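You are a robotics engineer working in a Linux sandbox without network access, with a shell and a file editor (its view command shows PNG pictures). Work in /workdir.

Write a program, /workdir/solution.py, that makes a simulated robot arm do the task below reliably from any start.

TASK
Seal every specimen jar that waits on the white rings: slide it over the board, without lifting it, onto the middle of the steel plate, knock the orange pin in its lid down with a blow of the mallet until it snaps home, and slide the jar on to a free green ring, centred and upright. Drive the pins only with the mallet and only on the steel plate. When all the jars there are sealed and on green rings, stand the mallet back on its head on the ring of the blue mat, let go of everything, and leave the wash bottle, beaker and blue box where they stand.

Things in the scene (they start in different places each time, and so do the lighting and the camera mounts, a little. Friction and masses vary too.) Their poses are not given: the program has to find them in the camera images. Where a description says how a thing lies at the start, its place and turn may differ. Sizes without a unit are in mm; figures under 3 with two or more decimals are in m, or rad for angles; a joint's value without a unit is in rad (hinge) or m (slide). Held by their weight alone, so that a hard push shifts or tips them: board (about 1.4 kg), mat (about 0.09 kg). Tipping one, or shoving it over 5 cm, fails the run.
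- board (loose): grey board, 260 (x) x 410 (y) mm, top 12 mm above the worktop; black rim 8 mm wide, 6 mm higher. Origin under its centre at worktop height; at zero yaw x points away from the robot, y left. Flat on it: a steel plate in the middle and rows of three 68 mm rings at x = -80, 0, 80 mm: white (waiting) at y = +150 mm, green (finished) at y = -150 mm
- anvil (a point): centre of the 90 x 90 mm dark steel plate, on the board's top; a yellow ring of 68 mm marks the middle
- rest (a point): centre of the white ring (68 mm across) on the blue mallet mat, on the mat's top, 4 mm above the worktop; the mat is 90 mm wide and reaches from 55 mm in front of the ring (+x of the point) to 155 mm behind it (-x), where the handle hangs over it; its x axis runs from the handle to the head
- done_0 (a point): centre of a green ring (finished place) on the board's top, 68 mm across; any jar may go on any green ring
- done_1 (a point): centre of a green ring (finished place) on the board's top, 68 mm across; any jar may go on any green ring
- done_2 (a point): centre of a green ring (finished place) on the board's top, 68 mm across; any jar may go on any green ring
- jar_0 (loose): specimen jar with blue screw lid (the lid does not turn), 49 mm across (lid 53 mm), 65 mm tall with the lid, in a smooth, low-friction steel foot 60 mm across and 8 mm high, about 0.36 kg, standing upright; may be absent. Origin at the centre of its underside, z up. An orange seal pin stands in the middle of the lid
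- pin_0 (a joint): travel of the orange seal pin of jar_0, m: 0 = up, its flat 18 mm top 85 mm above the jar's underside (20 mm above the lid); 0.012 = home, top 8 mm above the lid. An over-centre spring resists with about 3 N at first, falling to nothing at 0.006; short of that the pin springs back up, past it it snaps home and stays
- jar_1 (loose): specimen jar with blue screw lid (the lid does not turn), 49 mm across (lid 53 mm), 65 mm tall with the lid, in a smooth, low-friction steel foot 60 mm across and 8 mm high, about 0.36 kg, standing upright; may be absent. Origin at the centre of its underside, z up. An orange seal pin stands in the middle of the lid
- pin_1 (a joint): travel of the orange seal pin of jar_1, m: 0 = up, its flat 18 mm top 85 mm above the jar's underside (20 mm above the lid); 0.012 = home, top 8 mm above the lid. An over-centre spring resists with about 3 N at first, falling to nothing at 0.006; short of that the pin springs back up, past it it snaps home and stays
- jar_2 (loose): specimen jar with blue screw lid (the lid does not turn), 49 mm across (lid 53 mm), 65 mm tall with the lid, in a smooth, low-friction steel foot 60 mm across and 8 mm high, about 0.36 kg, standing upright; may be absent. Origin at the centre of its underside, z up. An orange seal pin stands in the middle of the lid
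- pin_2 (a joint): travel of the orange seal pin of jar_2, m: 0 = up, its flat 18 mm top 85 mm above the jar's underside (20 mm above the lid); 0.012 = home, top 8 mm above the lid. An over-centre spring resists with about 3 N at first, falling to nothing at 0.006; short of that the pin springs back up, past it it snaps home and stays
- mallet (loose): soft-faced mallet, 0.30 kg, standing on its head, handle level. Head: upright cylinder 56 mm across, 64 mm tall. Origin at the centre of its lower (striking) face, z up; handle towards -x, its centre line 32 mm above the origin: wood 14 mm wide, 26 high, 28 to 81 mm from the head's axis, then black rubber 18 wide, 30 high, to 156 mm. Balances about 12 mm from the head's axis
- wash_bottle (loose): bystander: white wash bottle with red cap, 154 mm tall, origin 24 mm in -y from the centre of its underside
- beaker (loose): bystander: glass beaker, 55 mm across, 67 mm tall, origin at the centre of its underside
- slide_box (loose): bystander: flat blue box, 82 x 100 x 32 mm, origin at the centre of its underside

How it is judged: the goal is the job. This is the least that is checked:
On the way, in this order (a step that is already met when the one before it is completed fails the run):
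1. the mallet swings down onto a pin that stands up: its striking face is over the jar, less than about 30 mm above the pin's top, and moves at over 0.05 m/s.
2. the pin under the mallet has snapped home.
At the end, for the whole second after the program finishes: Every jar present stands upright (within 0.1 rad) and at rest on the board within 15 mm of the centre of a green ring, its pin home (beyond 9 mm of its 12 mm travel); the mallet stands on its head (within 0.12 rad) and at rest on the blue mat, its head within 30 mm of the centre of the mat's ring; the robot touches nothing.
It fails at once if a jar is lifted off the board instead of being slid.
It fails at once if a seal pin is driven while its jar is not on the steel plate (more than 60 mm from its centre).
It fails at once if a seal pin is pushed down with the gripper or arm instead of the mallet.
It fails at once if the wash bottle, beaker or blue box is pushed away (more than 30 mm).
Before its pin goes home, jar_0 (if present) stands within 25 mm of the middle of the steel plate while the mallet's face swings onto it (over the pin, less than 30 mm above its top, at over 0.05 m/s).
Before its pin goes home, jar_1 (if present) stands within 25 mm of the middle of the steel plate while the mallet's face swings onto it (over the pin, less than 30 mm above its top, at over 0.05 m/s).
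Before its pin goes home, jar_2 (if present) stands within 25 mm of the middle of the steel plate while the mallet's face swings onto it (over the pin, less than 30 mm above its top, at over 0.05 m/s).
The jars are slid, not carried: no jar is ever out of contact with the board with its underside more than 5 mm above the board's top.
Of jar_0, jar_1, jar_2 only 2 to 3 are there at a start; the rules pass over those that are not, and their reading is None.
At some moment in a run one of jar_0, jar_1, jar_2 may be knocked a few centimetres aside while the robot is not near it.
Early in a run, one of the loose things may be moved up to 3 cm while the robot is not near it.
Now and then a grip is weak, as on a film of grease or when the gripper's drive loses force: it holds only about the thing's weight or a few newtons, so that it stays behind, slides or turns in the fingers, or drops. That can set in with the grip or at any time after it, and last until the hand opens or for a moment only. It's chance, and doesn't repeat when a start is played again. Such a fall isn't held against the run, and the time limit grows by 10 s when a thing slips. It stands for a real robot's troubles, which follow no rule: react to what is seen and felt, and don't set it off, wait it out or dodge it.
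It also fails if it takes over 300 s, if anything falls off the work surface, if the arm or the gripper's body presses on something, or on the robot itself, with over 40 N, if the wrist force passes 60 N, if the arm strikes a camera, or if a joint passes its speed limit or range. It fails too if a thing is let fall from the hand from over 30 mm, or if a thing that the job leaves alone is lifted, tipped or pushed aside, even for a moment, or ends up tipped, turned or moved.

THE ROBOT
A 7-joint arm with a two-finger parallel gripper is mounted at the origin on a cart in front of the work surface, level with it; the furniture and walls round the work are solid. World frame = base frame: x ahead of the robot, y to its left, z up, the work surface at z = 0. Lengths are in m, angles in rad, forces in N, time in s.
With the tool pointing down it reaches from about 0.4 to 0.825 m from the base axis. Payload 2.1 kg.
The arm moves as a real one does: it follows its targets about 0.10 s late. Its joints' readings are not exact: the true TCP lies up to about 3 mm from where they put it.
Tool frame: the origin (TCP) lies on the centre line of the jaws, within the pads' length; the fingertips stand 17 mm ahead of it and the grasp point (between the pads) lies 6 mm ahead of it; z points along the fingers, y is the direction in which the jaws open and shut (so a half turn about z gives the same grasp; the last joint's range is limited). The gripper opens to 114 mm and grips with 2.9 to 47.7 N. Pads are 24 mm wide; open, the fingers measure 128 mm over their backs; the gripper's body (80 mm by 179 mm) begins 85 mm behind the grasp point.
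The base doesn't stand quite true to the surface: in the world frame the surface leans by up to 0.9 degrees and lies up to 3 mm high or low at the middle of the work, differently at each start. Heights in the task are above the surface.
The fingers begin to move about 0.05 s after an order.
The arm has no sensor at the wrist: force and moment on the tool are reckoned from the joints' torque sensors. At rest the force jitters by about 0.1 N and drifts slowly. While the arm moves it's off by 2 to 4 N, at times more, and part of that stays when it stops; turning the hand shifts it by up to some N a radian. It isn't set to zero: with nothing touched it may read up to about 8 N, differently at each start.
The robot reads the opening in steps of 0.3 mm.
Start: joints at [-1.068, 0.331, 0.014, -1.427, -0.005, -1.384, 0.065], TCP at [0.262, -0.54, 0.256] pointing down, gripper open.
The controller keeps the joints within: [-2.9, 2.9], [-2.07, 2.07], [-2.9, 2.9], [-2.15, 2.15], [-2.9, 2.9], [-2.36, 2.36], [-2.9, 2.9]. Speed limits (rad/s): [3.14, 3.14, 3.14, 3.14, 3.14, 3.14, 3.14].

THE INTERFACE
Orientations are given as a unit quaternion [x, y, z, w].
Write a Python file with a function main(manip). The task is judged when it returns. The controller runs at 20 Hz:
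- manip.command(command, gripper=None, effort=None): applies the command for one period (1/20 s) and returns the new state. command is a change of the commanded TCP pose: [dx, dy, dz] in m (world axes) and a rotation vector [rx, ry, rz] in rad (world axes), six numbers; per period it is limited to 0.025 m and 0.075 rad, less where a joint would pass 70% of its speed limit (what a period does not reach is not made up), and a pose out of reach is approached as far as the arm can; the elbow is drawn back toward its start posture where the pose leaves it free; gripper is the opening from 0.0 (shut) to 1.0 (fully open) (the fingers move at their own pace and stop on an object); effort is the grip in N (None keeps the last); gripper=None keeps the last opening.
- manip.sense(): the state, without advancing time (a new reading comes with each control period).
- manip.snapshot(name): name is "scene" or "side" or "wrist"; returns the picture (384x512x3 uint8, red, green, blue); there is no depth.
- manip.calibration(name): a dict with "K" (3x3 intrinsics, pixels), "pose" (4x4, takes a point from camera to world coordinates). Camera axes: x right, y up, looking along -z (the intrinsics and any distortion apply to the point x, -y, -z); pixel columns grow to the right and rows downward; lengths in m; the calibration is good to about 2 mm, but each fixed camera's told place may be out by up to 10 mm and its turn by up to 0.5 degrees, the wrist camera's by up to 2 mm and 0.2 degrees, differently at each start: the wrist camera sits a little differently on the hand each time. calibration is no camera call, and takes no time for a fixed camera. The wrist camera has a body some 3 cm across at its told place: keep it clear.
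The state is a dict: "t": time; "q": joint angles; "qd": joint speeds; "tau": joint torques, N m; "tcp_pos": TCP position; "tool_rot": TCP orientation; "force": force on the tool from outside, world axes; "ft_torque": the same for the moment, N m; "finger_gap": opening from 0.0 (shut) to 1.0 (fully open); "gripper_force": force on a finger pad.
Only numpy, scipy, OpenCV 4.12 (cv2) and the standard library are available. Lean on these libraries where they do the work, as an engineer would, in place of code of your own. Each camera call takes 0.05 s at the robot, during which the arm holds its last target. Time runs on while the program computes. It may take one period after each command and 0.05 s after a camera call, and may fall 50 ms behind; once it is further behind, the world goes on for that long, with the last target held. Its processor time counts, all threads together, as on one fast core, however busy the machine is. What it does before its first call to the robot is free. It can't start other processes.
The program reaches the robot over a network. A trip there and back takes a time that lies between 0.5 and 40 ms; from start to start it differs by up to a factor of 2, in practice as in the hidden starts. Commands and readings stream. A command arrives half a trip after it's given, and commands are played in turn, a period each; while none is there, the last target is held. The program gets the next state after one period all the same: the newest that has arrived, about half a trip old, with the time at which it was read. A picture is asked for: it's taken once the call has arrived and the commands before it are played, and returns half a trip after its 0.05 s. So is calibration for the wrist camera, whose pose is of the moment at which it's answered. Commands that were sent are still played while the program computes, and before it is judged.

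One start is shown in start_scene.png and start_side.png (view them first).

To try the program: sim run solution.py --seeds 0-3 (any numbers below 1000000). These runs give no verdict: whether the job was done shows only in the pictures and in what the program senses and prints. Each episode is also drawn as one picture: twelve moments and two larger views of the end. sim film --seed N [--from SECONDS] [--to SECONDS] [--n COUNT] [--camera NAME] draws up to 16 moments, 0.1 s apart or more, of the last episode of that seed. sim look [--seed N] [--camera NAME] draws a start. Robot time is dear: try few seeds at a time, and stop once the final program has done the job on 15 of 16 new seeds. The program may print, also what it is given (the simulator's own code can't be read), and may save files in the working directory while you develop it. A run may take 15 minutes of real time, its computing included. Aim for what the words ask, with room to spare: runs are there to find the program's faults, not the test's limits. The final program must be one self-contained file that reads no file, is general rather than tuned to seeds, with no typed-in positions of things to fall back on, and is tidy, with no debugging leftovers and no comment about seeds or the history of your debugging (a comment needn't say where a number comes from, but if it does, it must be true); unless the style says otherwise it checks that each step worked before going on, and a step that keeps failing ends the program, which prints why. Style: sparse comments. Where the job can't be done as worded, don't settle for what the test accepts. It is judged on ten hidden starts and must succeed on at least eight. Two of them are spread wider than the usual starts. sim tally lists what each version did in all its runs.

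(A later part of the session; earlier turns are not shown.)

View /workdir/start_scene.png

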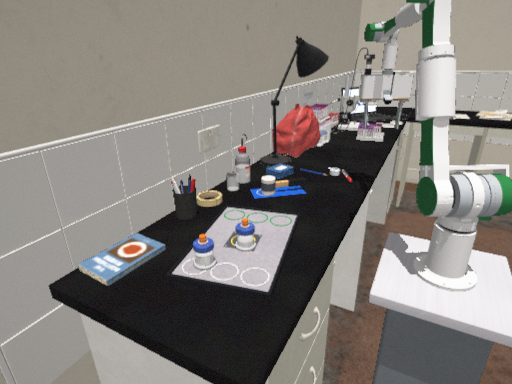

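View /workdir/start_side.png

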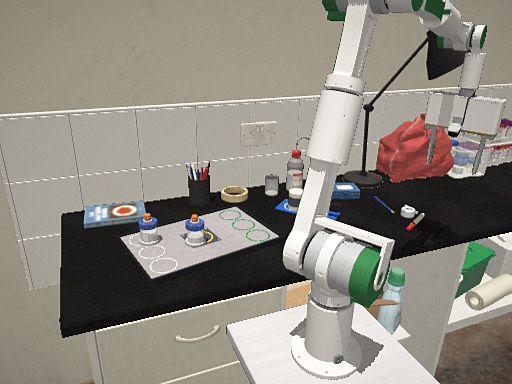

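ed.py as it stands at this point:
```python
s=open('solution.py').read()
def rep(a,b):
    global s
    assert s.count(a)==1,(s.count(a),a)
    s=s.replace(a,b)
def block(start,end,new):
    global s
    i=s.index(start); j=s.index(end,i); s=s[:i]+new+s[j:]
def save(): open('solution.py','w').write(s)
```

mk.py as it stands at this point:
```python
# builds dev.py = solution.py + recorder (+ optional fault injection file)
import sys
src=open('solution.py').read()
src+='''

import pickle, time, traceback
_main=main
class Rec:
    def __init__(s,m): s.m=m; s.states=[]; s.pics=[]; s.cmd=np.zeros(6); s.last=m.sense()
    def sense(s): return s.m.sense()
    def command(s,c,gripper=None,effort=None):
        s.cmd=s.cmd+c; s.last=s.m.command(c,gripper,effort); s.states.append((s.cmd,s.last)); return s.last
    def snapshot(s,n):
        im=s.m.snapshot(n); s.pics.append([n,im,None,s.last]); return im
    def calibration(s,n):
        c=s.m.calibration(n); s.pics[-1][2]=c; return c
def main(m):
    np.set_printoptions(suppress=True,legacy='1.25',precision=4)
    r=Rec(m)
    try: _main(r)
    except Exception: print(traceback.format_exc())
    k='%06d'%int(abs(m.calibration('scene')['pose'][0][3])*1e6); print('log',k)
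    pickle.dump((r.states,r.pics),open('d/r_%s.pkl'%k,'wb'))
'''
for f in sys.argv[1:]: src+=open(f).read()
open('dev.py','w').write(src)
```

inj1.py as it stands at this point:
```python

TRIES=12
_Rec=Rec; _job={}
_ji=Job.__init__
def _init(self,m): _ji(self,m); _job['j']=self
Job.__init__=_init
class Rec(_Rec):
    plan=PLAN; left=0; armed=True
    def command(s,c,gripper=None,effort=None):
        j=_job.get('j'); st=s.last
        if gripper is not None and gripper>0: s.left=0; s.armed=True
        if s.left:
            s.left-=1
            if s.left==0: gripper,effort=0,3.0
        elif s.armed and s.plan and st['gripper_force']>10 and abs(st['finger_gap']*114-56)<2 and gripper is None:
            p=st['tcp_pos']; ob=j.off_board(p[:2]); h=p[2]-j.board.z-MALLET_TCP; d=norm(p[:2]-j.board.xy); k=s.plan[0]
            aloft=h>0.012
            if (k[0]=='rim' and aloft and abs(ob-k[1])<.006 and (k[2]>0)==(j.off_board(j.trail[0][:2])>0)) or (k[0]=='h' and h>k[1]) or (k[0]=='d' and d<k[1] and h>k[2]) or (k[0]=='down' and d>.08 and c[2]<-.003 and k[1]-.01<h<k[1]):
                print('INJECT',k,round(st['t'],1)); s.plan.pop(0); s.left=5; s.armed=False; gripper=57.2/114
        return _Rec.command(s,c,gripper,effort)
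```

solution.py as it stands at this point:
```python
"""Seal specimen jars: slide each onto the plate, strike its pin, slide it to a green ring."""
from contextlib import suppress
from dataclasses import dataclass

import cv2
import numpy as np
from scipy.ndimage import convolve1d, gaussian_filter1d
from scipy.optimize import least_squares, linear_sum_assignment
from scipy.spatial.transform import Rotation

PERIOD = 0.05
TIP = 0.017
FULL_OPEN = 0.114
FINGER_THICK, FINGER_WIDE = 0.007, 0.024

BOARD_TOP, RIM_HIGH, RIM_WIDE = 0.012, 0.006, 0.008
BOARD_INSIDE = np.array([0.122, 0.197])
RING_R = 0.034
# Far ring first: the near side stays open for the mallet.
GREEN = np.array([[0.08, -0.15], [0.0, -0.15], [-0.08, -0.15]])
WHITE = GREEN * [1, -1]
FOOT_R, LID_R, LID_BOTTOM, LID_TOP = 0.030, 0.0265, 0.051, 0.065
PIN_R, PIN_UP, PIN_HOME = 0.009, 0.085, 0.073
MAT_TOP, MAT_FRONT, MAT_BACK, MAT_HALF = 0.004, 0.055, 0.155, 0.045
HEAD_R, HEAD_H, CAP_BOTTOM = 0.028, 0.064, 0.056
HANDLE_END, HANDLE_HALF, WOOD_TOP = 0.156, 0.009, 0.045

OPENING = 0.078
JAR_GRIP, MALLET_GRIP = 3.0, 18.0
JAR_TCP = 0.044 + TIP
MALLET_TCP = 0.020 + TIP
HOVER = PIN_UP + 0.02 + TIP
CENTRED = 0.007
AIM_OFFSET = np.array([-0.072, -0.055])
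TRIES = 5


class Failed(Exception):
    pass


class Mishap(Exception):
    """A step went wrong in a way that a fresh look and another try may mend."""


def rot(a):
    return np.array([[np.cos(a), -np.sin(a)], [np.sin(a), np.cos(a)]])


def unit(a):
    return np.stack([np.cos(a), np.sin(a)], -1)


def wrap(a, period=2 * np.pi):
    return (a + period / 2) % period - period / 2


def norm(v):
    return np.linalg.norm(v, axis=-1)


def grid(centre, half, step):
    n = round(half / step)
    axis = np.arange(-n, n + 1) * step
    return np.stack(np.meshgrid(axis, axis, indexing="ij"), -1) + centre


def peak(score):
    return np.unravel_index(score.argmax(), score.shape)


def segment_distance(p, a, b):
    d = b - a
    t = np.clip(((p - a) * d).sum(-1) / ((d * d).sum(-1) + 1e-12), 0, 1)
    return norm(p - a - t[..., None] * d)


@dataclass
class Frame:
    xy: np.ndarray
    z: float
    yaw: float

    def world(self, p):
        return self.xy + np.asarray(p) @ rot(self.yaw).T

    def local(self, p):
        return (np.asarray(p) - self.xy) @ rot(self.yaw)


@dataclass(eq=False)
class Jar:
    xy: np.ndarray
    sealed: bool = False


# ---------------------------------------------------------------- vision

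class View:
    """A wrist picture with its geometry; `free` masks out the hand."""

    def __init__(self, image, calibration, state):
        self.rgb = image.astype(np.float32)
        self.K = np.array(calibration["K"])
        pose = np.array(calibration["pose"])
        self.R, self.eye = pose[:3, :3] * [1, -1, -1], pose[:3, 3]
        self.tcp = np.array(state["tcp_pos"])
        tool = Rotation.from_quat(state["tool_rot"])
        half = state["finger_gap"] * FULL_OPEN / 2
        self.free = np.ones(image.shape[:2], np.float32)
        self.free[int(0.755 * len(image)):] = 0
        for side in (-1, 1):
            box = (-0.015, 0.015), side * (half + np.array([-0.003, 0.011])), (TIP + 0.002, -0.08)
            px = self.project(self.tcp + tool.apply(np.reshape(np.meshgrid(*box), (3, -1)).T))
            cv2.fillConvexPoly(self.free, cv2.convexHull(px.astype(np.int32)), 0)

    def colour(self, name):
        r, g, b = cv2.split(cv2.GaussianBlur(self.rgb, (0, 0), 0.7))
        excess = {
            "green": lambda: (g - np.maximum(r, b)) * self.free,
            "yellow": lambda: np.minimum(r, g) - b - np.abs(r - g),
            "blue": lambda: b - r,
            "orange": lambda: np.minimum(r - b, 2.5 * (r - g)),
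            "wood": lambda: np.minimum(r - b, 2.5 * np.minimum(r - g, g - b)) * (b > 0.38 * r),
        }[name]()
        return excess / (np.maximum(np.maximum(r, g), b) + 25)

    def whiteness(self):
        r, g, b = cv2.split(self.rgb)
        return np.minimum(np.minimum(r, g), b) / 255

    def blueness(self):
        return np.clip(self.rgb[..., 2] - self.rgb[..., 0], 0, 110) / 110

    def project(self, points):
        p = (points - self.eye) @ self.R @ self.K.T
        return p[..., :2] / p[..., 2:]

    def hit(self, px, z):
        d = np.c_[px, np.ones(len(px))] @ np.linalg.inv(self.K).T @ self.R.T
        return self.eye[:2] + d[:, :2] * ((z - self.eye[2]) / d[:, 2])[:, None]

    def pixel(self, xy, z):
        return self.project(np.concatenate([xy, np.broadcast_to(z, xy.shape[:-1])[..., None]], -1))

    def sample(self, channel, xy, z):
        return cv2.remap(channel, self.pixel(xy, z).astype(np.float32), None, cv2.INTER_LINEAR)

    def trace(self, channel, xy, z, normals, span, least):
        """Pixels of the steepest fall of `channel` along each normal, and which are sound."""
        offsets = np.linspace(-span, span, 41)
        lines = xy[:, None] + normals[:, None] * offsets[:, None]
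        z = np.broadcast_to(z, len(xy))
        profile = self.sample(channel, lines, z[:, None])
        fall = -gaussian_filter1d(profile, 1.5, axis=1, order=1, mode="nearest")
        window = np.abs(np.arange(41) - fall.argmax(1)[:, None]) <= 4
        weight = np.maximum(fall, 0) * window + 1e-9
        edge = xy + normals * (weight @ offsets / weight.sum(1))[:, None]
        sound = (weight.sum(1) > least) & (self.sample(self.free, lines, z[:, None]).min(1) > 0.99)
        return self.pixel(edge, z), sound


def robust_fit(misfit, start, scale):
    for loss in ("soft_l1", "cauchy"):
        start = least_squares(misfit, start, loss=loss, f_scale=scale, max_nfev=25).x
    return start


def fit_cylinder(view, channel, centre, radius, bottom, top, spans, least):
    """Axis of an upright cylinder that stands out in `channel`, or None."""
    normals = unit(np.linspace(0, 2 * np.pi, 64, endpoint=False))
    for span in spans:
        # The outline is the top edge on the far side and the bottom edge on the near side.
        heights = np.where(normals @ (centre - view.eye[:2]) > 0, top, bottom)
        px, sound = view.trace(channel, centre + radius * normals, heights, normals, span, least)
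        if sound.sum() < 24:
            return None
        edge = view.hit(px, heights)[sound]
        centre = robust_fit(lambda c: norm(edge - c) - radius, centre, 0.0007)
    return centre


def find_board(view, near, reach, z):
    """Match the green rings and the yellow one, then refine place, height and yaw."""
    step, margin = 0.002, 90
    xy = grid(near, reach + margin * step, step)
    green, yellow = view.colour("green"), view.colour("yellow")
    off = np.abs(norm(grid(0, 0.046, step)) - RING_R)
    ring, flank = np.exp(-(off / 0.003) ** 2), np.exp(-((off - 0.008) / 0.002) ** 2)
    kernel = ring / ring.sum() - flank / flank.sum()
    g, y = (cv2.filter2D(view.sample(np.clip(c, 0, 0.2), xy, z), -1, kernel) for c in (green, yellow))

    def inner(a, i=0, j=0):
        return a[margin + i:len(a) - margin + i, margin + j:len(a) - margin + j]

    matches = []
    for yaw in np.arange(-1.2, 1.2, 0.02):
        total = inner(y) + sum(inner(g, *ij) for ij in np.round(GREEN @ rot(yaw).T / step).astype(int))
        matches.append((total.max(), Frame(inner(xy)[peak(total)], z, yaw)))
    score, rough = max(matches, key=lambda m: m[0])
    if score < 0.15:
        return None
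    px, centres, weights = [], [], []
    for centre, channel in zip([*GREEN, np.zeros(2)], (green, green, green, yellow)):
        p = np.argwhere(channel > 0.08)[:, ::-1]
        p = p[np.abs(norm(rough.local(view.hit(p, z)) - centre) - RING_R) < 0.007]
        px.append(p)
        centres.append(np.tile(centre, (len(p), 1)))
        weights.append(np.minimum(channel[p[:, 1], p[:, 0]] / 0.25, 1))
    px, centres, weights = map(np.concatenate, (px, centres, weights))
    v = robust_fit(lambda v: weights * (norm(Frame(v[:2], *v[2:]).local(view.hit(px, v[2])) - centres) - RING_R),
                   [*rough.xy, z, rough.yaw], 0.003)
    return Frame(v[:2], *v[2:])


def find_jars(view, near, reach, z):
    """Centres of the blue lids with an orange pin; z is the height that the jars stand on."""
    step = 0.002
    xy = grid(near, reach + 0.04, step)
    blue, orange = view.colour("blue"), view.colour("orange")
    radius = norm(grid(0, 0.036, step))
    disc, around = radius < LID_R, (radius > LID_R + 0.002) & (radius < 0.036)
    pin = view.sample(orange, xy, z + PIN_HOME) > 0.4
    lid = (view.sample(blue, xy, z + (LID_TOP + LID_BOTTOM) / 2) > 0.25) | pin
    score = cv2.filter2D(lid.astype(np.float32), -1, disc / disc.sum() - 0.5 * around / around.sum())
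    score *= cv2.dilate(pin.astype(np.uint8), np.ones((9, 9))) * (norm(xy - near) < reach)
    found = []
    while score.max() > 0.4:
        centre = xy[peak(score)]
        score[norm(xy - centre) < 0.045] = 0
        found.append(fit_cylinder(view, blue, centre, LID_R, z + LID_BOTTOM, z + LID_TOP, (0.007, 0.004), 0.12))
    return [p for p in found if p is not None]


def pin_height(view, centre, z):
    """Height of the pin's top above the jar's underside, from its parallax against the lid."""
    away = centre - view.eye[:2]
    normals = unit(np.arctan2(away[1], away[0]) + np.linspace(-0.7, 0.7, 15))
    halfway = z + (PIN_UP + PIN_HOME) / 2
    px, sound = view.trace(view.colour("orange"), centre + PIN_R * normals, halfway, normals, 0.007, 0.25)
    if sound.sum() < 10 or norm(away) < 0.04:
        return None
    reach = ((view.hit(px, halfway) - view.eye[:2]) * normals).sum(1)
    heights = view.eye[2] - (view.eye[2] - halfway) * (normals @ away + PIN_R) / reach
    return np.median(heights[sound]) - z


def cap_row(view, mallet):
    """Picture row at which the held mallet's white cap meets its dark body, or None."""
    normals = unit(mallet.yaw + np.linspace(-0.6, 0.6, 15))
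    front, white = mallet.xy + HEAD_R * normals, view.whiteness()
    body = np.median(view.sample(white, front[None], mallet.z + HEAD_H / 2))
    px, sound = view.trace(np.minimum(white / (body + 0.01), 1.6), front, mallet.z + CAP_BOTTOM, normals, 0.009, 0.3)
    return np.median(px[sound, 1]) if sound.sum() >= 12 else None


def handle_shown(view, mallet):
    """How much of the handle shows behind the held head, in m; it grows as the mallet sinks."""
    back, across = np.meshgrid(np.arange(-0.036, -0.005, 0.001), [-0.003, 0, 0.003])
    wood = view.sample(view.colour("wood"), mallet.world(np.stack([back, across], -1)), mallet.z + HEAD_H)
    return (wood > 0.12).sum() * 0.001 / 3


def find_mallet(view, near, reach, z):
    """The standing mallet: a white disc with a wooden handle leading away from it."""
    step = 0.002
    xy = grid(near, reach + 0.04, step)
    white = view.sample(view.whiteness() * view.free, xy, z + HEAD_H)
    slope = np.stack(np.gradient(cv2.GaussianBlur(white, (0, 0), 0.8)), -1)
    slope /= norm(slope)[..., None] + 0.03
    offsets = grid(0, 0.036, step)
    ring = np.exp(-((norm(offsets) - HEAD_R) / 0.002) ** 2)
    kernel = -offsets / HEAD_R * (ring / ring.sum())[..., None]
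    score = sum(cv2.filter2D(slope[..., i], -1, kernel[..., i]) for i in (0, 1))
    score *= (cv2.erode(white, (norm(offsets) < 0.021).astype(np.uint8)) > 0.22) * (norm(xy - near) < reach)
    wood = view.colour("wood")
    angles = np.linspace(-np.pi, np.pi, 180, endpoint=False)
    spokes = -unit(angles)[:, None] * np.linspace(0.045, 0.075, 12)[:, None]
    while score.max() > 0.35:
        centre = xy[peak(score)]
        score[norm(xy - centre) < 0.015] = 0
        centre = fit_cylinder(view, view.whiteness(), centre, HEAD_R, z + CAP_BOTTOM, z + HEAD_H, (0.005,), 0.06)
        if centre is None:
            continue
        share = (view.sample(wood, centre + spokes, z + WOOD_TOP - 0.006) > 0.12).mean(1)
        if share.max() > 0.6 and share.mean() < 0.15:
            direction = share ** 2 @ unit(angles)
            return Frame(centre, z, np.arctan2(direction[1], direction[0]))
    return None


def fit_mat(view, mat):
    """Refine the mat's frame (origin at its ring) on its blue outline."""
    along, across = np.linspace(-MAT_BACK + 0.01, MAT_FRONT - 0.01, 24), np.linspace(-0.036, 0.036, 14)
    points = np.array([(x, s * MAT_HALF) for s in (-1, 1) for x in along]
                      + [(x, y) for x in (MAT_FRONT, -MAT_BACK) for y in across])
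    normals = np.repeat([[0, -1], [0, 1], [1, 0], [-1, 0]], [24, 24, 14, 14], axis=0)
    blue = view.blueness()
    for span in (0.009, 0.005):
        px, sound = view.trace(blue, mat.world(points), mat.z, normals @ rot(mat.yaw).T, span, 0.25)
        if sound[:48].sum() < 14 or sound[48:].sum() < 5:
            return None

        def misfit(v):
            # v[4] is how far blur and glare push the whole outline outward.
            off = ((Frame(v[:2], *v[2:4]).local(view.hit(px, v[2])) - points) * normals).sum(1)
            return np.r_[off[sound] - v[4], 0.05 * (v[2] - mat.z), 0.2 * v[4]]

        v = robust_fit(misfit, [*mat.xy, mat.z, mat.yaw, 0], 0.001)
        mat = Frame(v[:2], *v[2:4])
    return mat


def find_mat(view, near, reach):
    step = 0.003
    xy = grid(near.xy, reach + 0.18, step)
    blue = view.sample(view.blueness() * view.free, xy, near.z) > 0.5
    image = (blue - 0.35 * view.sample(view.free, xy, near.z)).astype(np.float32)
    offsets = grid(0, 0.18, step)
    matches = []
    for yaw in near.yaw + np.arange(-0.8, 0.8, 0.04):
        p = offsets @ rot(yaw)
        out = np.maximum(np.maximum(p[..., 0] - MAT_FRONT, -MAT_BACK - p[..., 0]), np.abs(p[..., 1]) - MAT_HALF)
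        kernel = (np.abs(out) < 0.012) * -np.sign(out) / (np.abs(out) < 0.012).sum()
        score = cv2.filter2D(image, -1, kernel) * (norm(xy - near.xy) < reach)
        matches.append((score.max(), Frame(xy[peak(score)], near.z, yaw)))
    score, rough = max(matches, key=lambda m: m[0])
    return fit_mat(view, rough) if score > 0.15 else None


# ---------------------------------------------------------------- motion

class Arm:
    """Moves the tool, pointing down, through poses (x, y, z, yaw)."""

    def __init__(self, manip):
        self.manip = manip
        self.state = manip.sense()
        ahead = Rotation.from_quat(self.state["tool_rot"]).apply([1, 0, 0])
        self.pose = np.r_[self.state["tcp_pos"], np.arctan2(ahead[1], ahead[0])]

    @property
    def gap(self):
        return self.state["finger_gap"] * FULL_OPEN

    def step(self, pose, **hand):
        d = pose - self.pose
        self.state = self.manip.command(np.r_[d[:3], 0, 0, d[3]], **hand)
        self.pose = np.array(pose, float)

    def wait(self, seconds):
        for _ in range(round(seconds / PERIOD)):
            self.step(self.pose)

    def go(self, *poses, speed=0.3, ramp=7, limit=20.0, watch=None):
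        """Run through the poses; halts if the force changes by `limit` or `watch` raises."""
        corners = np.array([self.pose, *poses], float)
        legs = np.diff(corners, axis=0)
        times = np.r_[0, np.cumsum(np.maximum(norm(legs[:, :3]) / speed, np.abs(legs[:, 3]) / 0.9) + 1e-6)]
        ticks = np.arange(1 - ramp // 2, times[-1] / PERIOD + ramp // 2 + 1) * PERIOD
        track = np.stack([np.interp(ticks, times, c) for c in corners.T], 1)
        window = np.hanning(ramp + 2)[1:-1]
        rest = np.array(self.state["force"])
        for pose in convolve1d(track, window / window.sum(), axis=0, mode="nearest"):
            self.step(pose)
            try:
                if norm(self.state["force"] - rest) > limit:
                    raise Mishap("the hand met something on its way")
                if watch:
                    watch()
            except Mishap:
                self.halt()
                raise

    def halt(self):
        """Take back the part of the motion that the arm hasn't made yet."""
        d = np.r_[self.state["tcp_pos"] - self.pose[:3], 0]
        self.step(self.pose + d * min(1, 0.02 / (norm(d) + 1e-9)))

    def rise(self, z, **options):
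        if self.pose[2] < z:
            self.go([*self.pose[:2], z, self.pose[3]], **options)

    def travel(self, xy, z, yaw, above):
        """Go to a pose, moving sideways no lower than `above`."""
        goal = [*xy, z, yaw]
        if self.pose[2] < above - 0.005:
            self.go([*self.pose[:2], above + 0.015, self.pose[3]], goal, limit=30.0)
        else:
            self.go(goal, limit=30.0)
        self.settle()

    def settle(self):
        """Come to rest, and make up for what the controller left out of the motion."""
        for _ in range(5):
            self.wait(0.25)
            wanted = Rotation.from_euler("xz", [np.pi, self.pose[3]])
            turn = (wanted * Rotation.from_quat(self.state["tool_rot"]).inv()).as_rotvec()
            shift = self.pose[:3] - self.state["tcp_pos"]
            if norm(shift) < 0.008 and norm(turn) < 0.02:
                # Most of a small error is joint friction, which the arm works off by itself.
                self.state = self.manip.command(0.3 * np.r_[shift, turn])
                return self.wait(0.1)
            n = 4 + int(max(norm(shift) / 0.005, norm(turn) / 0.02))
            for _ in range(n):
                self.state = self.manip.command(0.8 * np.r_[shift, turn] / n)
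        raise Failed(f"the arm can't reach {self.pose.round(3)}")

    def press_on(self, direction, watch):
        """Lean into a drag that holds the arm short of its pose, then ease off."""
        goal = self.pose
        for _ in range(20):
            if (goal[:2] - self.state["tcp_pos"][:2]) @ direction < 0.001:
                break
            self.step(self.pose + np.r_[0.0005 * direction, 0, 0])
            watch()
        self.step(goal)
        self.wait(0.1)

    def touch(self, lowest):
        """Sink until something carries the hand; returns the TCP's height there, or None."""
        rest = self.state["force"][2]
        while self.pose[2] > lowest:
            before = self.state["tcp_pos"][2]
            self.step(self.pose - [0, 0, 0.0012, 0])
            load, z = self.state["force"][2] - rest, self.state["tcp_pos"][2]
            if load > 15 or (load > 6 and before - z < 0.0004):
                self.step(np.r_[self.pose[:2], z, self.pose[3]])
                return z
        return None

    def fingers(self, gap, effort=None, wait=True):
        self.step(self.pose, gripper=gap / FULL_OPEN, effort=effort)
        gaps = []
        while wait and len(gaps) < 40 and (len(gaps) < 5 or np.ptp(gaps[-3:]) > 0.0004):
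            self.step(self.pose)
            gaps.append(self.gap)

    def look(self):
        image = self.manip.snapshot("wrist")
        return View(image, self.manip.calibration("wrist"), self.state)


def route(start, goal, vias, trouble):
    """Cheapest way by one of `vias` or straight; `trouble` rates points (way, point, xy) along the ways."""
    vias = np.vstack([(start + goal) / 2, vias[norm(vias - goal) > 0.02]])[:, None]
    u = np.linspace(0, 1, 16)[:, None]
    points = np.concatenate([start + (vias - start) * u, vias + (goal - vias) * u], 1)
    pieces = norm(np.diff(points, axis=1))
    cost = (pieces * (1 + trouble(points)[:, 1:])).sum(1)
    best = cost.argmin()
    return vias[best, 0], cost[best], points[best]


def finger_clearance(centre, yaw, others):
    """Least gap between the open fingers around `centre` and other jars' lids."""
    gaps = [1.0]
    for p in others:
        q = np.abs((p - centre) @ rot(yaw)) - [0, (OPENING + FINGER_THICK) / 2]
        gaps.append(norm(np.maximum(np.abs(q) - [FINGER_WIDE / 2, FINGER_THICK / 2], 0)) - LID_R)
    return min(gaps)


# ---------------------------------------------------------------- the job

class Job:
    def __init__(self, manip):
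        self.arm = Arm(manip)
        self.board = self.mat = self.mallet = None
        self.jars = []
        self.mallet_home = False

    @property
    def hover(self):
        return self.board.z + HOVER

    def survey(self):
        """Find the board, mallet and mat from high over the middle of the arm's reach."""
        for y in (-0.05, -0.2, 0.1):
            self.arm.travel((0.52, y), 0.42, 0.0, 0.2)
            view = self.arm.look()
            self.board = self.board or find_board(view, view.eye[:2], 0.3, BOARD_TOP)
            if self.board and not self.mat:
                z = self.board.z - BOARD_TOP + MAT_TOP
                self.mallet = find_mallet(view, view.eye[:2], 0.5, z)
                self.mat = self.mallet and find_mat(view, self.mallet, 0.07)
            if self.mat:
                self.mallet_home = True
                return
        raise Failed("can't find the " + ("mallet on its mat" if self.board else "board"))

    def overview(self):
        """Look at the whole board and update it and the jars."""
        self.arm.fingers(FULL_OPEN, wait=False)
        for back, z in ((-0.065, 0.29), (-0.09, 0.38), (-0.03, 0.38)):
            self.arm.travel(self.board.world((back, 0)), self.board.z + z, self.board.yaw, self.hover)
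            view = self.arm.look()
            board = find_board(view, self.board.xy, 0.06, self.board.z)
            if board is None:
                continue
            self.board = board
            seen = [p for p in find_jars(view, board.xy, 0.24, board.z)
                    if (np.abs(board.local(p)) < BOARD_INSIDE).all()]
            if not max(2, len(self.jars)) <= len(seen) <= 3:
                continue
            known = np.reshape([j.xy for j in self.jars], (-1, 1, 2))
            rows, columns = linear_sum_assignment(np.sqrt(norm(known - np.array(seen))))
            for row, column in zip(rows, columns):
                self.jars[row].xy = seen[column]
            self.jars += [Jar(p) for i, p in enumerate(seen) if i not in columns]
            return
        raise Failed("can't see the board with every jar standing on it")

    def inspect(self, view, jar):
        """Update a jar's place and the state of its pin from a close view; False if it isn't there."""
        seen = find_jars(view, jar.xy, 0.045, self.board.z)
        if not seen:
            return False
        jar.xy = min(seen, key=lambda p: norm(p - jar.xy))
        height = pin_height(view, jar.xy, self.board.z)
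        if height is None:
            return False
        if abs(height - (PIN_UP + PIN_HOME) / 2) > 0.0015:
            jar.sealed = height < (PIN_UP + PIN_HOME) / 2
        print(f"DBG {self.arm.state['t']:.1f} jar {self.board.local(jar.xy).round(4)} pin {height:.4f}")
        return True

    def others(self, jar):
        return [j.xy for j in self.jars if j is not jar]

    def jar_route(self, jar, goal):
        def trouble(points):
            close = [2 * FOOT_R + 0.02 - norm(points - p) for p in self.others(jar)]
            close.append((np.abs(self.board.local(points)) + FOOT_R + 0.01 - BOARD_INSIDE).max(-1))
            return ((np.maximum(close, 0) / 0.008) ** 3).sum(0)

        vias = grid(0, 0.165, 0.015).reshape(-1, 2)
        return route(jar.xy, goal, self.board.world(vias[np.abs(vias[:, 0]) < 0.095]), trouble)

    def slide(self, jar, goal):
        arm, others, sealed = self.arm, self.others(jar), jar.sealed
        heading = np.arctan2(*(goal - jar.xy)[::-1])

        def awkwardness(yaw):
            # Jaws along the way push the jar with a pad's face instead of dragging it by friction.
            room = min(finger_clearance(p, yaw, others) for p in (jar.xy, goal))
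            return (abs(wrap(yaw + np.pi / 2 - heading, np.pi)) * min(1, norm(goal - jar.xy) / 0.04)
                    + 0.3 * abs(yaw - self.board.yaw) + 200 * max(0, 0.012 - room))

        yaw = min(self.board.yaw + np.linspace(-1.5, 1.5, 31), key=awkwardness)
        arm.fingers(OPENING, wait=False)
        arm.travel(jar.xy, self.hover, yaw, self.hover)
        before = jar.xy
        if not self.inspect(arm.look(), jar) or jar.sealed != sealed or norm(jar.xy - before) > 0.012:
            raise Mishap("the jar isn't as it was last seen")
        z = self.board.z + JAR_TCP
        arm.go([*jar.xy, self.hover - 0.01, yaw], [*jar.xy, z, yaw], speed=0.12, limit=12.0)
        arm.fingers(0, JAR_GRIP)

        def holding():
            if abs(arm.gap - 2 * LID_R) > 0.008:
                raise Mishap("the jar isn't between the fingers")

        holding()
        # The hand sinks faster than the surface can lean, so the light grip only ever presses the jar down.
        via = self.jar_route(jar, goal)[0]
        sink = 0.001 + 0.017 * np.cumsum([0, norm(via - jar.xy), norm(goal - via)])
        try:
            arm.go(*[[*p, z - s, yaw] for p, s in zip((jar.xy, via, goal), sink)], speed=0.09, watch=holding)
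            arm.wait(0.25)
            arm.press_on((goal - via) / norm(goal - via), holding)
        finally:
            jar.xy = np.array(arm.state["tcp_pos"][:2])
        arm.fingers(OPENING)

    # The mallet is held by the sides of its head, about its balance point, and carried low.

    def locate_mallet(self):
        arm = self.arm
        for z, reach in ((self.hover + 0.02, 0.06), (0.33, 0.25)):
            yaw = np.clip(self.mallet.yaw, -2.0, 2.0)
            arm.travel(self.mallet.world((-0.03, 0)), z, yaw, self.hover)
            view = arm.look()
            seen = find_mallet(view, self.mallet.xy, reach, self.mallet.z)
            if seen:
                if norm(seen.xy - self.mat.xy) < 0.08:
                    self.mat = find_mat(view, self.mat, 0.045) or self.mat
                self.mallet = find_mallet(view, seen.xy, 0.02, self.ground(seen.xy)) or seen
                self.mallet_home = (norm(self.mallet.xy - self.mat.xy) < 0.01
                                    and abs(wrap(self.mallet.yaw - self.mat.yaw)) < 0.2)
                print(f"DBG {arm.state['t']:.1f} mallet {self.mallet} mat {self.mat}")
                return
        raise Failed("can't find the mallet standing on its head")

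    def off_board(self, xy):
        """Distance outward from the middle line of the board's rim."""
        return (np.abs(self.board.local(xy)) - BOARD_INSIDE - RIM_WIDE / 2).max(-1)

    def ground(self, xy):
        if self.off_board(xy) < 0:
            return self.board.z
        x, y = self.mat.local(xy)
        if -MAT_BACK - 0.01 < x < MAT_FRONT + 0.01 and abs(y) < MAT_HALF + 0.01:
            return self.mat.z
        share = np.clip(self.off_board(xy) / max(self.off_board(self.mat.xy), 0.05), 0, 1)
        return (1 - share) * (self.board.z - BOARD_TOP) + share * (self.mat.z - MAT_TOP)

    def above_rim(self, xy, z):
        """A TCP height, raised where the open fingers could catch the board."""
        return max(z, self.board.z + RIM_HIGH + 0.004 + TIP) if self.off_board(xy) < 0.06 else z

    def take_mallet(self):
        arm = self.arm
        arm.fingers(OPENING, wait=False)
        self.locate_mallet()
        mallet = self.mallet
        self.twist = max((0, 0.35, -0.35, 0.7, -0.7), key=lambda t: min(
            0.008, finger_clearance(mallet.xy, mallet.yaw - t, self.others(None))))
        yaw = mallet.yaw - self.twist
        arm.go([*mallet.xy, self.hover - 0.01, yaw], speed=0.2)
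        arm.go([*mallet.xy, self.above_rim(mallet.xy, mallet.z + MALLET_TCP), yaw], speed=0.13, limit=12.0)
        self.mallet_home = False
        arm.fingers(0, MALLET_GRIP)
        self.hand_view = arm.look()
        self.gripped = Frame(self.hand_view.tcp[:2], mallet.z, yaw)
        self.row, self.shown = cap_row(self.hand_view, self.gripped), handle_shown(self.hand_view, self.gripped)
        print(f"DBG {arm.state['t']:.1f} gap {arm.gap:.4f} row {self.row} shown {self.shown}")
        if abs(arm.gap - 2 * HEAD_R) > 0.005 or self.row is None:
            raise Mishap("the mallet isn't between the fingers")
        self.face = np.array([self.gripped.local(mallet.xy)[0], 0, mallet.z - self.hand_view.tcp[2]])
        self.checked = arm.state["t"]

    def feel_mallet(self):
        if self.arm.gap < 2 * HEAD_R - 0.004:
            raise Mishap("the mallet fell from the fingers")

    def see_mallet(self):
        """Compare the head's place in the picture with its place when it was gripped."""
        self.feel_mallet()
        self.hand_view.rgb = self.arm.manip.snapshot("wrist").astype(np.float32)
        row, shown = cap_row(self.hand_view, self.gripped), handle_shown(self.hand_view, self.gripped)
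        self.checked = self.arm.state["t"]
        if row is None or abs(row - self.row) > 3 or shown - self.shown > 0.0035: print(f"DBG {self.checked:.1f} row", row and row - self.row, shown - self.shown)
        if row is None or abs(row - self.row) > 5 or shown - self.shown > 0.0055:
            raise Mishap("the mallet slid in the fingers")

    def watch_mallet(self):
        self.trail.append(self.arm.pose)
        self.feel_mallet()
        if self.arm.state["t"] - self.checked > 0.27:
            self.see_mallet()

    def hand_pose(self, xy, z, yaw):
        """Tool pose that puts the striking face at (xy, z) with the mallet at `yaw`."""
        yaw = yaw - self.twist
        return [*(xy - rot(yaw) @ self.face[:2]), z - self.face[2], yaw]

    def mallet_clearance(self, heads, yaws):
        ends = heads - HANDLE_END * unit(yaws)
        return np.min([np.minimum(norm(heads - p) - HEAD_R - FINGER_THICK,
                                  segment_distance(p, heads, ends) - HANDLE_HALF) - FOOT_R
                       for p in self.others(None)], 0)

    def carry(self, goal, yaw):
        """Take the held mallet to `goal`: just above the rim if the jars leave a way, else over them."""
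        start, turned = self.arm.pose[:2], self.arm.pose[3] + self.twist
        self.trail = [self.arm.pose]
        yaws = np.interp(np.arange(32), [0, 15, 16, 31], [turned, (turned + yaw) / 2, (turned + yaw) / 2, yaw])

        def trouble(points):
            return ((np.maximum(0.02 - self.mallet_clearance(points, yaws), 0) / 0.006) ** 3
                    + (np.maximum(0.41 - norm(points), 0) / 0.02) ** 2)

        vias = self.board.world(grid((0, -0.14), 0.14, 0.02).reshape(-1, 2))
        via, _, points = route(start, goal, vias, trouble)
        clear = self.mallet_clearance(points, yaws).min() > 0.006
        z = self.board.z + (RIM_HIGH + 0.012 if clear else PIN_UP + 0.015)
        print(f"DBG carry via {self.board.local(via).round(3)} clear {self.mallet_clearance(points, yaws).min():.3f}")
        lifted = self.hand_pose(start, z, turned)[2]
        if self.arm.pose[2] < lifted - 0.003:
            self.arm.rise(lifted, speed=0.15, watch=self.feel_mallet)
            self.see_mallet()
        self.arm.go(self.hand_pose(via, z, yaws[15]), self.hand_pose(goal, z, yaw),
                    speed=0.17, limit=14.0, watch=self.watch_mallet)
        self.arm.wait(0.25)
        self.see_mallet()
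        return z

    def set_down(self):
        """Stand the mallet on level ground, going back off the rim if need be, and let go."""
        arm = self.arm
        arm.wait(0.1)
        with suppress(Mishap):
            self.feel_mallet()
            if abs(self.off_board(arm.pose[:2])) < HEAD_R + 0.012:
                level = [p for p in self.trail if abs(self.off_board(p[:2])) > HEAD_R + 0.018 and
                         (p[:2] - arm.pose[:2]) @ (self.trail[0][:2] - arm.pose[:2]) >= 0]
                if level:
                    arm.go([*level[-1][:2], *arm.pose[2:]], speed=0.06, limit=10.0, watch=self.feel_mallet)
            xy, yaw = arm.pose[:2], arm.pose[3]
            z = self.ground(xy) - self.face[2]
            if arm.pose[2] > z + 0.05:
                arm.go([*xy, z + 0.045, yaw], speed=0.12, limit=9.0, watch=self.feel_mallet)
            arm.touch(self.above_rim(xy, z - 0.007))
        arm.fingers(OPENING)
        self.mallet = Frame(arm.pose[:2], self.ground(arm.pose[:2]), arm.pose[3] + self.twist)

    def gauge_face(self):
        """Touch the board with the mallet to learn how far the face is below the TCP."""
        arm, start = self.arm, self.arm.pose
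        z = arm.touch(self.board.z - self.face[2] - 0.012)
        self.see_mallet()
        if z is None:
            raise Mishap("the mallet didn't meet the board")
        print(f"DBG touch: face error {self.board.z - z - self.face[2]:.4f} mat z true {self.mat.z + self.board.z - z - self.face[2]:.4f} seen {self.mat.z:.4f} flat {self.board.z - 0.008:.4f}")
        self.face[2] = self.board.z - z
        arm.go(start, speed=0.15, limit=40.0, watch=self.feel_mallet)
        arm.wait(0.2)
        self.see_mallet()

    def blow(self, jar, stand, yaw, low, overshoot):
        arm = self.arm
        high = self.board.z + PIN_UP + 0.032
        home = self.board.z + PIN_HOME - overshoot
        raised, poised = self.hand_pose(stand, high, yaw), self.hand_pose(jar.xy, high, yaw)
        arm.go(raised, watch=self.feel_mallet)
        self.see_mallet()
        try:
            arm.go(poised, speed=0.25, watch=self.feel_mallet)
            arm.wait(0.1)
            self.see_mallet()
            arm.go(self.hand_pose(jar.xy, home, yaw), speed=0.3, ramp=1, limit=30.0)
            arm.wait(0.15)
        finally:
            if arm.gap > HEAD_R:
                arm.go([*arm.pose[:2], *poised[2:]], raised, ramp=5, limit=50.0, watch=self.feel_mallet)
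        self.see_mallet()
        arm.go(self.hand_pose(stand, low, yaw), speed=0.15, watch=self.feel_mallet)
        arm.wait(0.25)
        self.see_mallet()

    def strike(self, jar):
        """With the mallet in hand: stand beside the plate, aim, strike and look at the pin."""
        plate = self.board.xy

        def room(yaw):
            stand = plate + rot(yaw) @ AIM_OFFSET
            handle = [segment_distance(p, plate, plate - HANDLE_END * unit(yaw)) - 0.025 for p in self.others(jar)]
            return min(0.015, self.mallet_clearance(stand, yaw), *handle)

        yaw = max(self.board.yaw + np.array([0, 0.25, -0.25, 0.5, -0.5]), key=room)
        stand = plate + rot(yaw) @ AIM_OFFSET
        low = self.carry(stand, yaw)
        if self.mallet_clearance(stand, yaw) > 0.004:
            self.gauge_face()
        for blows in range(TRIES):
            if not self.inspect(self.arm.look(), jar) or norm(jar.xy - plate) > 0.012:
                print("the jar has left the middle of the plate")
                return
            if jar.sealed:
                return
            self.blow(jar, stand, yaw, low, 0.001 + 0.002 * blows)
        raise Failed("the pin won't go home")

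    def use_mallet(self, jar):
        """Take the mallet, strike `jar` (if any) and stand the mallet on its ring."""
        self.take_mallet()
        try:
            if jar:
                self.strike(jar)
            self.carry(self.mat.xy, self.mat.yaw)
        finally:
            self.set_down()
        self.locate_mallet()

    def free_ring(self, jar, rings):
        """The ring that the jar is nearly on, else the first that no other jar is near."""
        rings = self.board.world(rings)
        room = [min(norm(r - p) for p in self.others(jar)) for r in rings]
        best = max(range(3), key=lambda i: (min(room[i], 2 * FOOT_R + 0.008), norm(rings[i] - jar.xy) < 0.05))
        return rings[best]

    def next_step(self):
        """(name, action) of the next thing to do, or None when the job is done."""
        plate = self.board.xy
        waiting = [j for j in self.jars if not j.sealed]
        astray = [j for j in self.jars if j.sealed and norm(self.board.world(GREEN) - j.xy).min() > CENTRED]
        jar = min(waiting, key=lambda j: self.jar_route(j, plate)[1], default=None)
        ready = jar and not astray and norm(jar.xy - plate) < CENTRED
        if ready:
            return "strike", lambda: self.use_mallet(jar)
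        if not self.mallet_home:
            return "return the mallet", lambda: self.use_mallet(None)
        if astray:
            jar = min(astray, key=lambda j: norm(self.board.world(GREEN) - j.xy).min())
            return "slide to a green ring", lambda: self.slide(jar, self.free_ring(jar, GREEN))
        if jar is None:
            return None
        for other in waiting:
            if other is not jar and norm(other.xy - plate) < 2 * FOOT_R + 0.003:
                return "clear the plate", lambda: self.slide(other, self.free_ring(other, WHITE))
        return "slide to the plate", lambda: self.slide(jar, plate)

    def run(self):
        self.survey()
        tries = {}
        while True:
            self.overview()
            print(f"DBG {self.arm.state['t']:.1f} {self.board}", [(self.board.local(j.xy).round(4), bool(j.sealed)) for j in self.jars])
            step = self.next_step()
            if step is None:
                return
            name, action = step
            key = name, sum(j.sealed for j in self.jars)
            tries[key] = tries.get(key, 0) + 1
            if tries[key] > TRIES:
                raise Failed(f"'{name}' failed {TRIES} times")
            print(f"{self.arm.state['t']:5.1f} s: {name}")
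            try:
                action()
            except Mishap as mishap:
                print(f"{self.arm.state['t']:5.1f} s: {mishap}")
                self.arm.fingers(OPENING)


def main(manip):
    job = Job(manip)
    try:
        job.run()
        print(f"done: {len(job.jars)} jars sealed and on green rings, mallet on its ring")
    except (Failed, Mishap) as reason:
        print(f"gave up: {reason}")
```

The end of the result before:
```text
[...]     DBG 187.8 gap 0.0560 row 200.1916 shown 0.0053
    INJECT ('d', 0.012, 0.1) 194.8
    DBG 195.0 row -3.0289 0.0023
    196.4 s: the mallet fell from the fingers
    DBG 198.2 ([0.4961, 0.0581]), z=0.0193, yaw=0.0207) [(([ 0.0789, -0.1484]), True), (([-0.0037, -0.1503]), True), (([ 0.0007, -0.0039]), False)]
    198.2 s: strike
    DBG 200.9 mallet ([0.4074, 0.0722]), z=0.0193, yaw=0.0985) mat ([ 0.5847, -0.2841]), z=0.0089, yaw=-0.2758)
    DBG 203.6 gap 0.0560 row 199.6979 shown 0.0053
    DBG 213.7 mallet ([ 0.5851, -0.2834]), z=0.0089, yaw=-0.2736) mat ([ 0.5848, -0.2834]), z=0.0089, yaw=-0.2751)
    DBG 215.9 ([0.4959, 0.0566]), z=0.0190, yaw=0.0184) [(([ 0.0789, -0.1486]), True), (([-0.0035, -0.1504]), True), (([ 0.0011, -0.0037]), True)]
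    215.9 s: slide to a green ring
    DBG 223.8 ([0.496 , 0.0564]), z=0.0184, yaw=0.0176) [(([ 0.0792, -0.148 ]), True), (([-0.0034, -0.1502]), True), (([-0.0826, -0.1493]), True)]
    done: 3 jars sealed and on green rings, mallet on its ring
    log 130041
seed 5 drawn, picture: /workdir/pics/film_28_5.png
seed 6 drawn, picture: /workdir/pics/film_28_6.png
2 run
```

```bash
cd /workdir; python3 - <<'E'
from ed import *
rep('''    """A wrist picture with its geometry; `free` masks out the hand."""

    def __init__(self, image, calibration, state):''','''    """A picture with its geometry; `free` masks out the hand in a wrist picture."""

    def __init__(self, image, calibration, state=None):''')
block('''        self.tcp = np.array(state["tcp_pos"])''','''        self.free[int(''','''        self.free = np.ones(image.shape[:2], np.float32)
        if state is None:
            return
        self.tcp = np.array(state["tcp_pos"])
        tool = Rotation.from_quat(state["tool_rot"])
        half = state["finger_gap"] * FULL_OPEN / 2
''')
rep('''    def inspect(''','''    def glance(self):
        """Rough places of the pins, from the fixed camera."""
        view = View(self.arm.manip.snapshot("scene"), self.arm.manip.calibration("scene"))
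        _, _, stats, centres = cv2.connectedComponentsWithStats((view.colour("orange") > 0.45).astype(np.uint8))
        pins = view.hit(centres[1:][stats[1:, cv2.CC_STAT_AREA] >= 8], self.board.z + PIN_HOME)
        return pins[self.off_board(pins) < 0.02]

    def jar_knocked(self):
        apart = norm(self.glance()[:, None] - self.pins)
        print("DBG glance", self.board.local(self.pins).round(3).tolist(), apart.round(3).tolist())
        return apart.size > 0 and min(apart.min(0).max(), apart.min(1).max()) > 0.015

    def inspect(''')
rep('''            self.jars += [Jar(p) for i, p in enumerate(seen) if i not in columns]
''','''            self.jars += [Jar(p) for i, p in enumerate(seen) if i not in columns]
            self.pins = self.glance()
''')
rep('''        self.mallet_home = False
        arm.fingers(0, MALLET_GRIP)''','''        if self.jar_knocked():
            raise Mishap("a jar has moved")
        self.mallet_home = False
        arm.fingers(0, MALLET_GRIP)''')
block("            if abs(self.off_board(arm.pose[:2])) < HEAD_R","            xy, yaw = arm.pose[:2], arm.pose[3]\n            z =",'''            self.leave_rim()
''')
rep('''    def set_down(self):
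        """Stand the mallet on level ground, going back off the rim if need be, and let go."""''','''    def leave_rim(self):
        """Ease the head off the rim, to the side it is mostly on, so that it can't hook the board."""
        arm = self.arm
        xy, side = arm.pose[:2], self.off_board(arm.pose[:2])
        if abs(side) > HEAD_R + 0.012:
            return
        spots = grid(xy, 0.06, 0.005).reshape(-1, 2)
        room = self.mallet_clearance(spots, arm.pose[3] + self.twist)
        spots = spots[(np.sign(side) * self.off_board(spots) > HEAD_R + 0.014) & (room > 0.005)]
        if len(spots):
            arm.go([*spots[norm(spots - xy).argmin()], *arm.pose[2:]], speed=0.06, limit=8.0, watch=self.feel_mallet)

    def set_down(self):
        """Stand the mallet on level ground and let go."""''')
rep('''        with suppress(Mishap):
            self.feel_mallet()
            self.leave_rim()
''','''        with suppress(Mishap):
            self.feel_mallet()
            self.leave_rim()
        with suppress(Mishap):
            self.feel_mallet()
''')
rep("        self.trail = [self.arm.pose]\n","")
rep("        self.trail.append(self.arm.pose)\n","")
rep("self.checked > 0.27","self.checked > 0.18")
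rep("speed=0.17, limit=14.0","speed=0.15, limit=12.0")
rep("abs(row - self.row) > 5 or shown - self.shown > 0.0055:","abs(row - self.row) > 4 or shown - self.shown - 0.002 * (row - self.row) > 0.007:")
rep("abs(row - self.row) > 3 or shown - self.shown > 0.0035","abs(row - self.row) > 2.5 or shown - self.shown - 0.002 * (row - self.row) > 0.005")
save()
s=open('mk.py').read()
s=s.replace("s.pics.append([n,im,None,s.last]); return im","s.pics.append([n,im,None,s.last]); return im").replace("    pickle.dump((r.states,r.pics)","    r.pics=[p for i,p in enumerate(r.pics) if p[0]=='wrist' and (p[2] is not None or i%6==0)][:110]\n    pickle.dump((r.states,r.pics)")
open('mk.py','w').write(s)
s=open('inj1.py').read()
s=s.replace("(j.off_board(j.trail[0][:2])>0)","(c[1]>0)").replace("and aloft and","and aloft and abs(c[1])>.001 and")
open('inj1.py','w').write(s)
E
rm -f d/r_114570.pkl d/r_130041.pkl
python3 - <<'E'
import pickle,cv2,numpy as np
from solution import *
ims=[]
for k,ts in (('129837',(43.2,51.1)),('121305',(40.5,76.0))):
    S,P=pickle.load(open('d/r_%s.pkl'%k,'rb'))
    for t in ts:
        n,im,c,s=min(P,key=lambda p:abs(p[3]['t']-t)); v=View(im,c,s); z=s['tcp_pos'][2]-HOVER
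        j=find_jars(v,v.tcp[:2],.03,z)[0]; print(pin_height(v,j,z))
        o=cv2.resize(im,None,fx=4,fy=4)
        def poly(p,z,col): cv2.polylines(o,[((v.pixel(p,z)*4+1.5)*16).astype(np.int32)],True,col,1,cv2.LINE_AA,4)
        C=unit(np.linspace(0,6.283,40)); poly(j+C*LID_R,z+LID_TOP,(255,0,0)); poly(j+C*LID_R,z+LID_BOTTOM,(255,255,0)); poly(j+C*PIN_R,z+PIN_UP,(0,255,0))
        ims.append(o[600:1060,700:1160,::-1])
cv2.imwrite('m.png',np.hstack(ims))
E
```

View /workdir/m.png

```text
0.0801216352223355
0.08527379259601102
0.08141252580996013
0.08150141621043373
```

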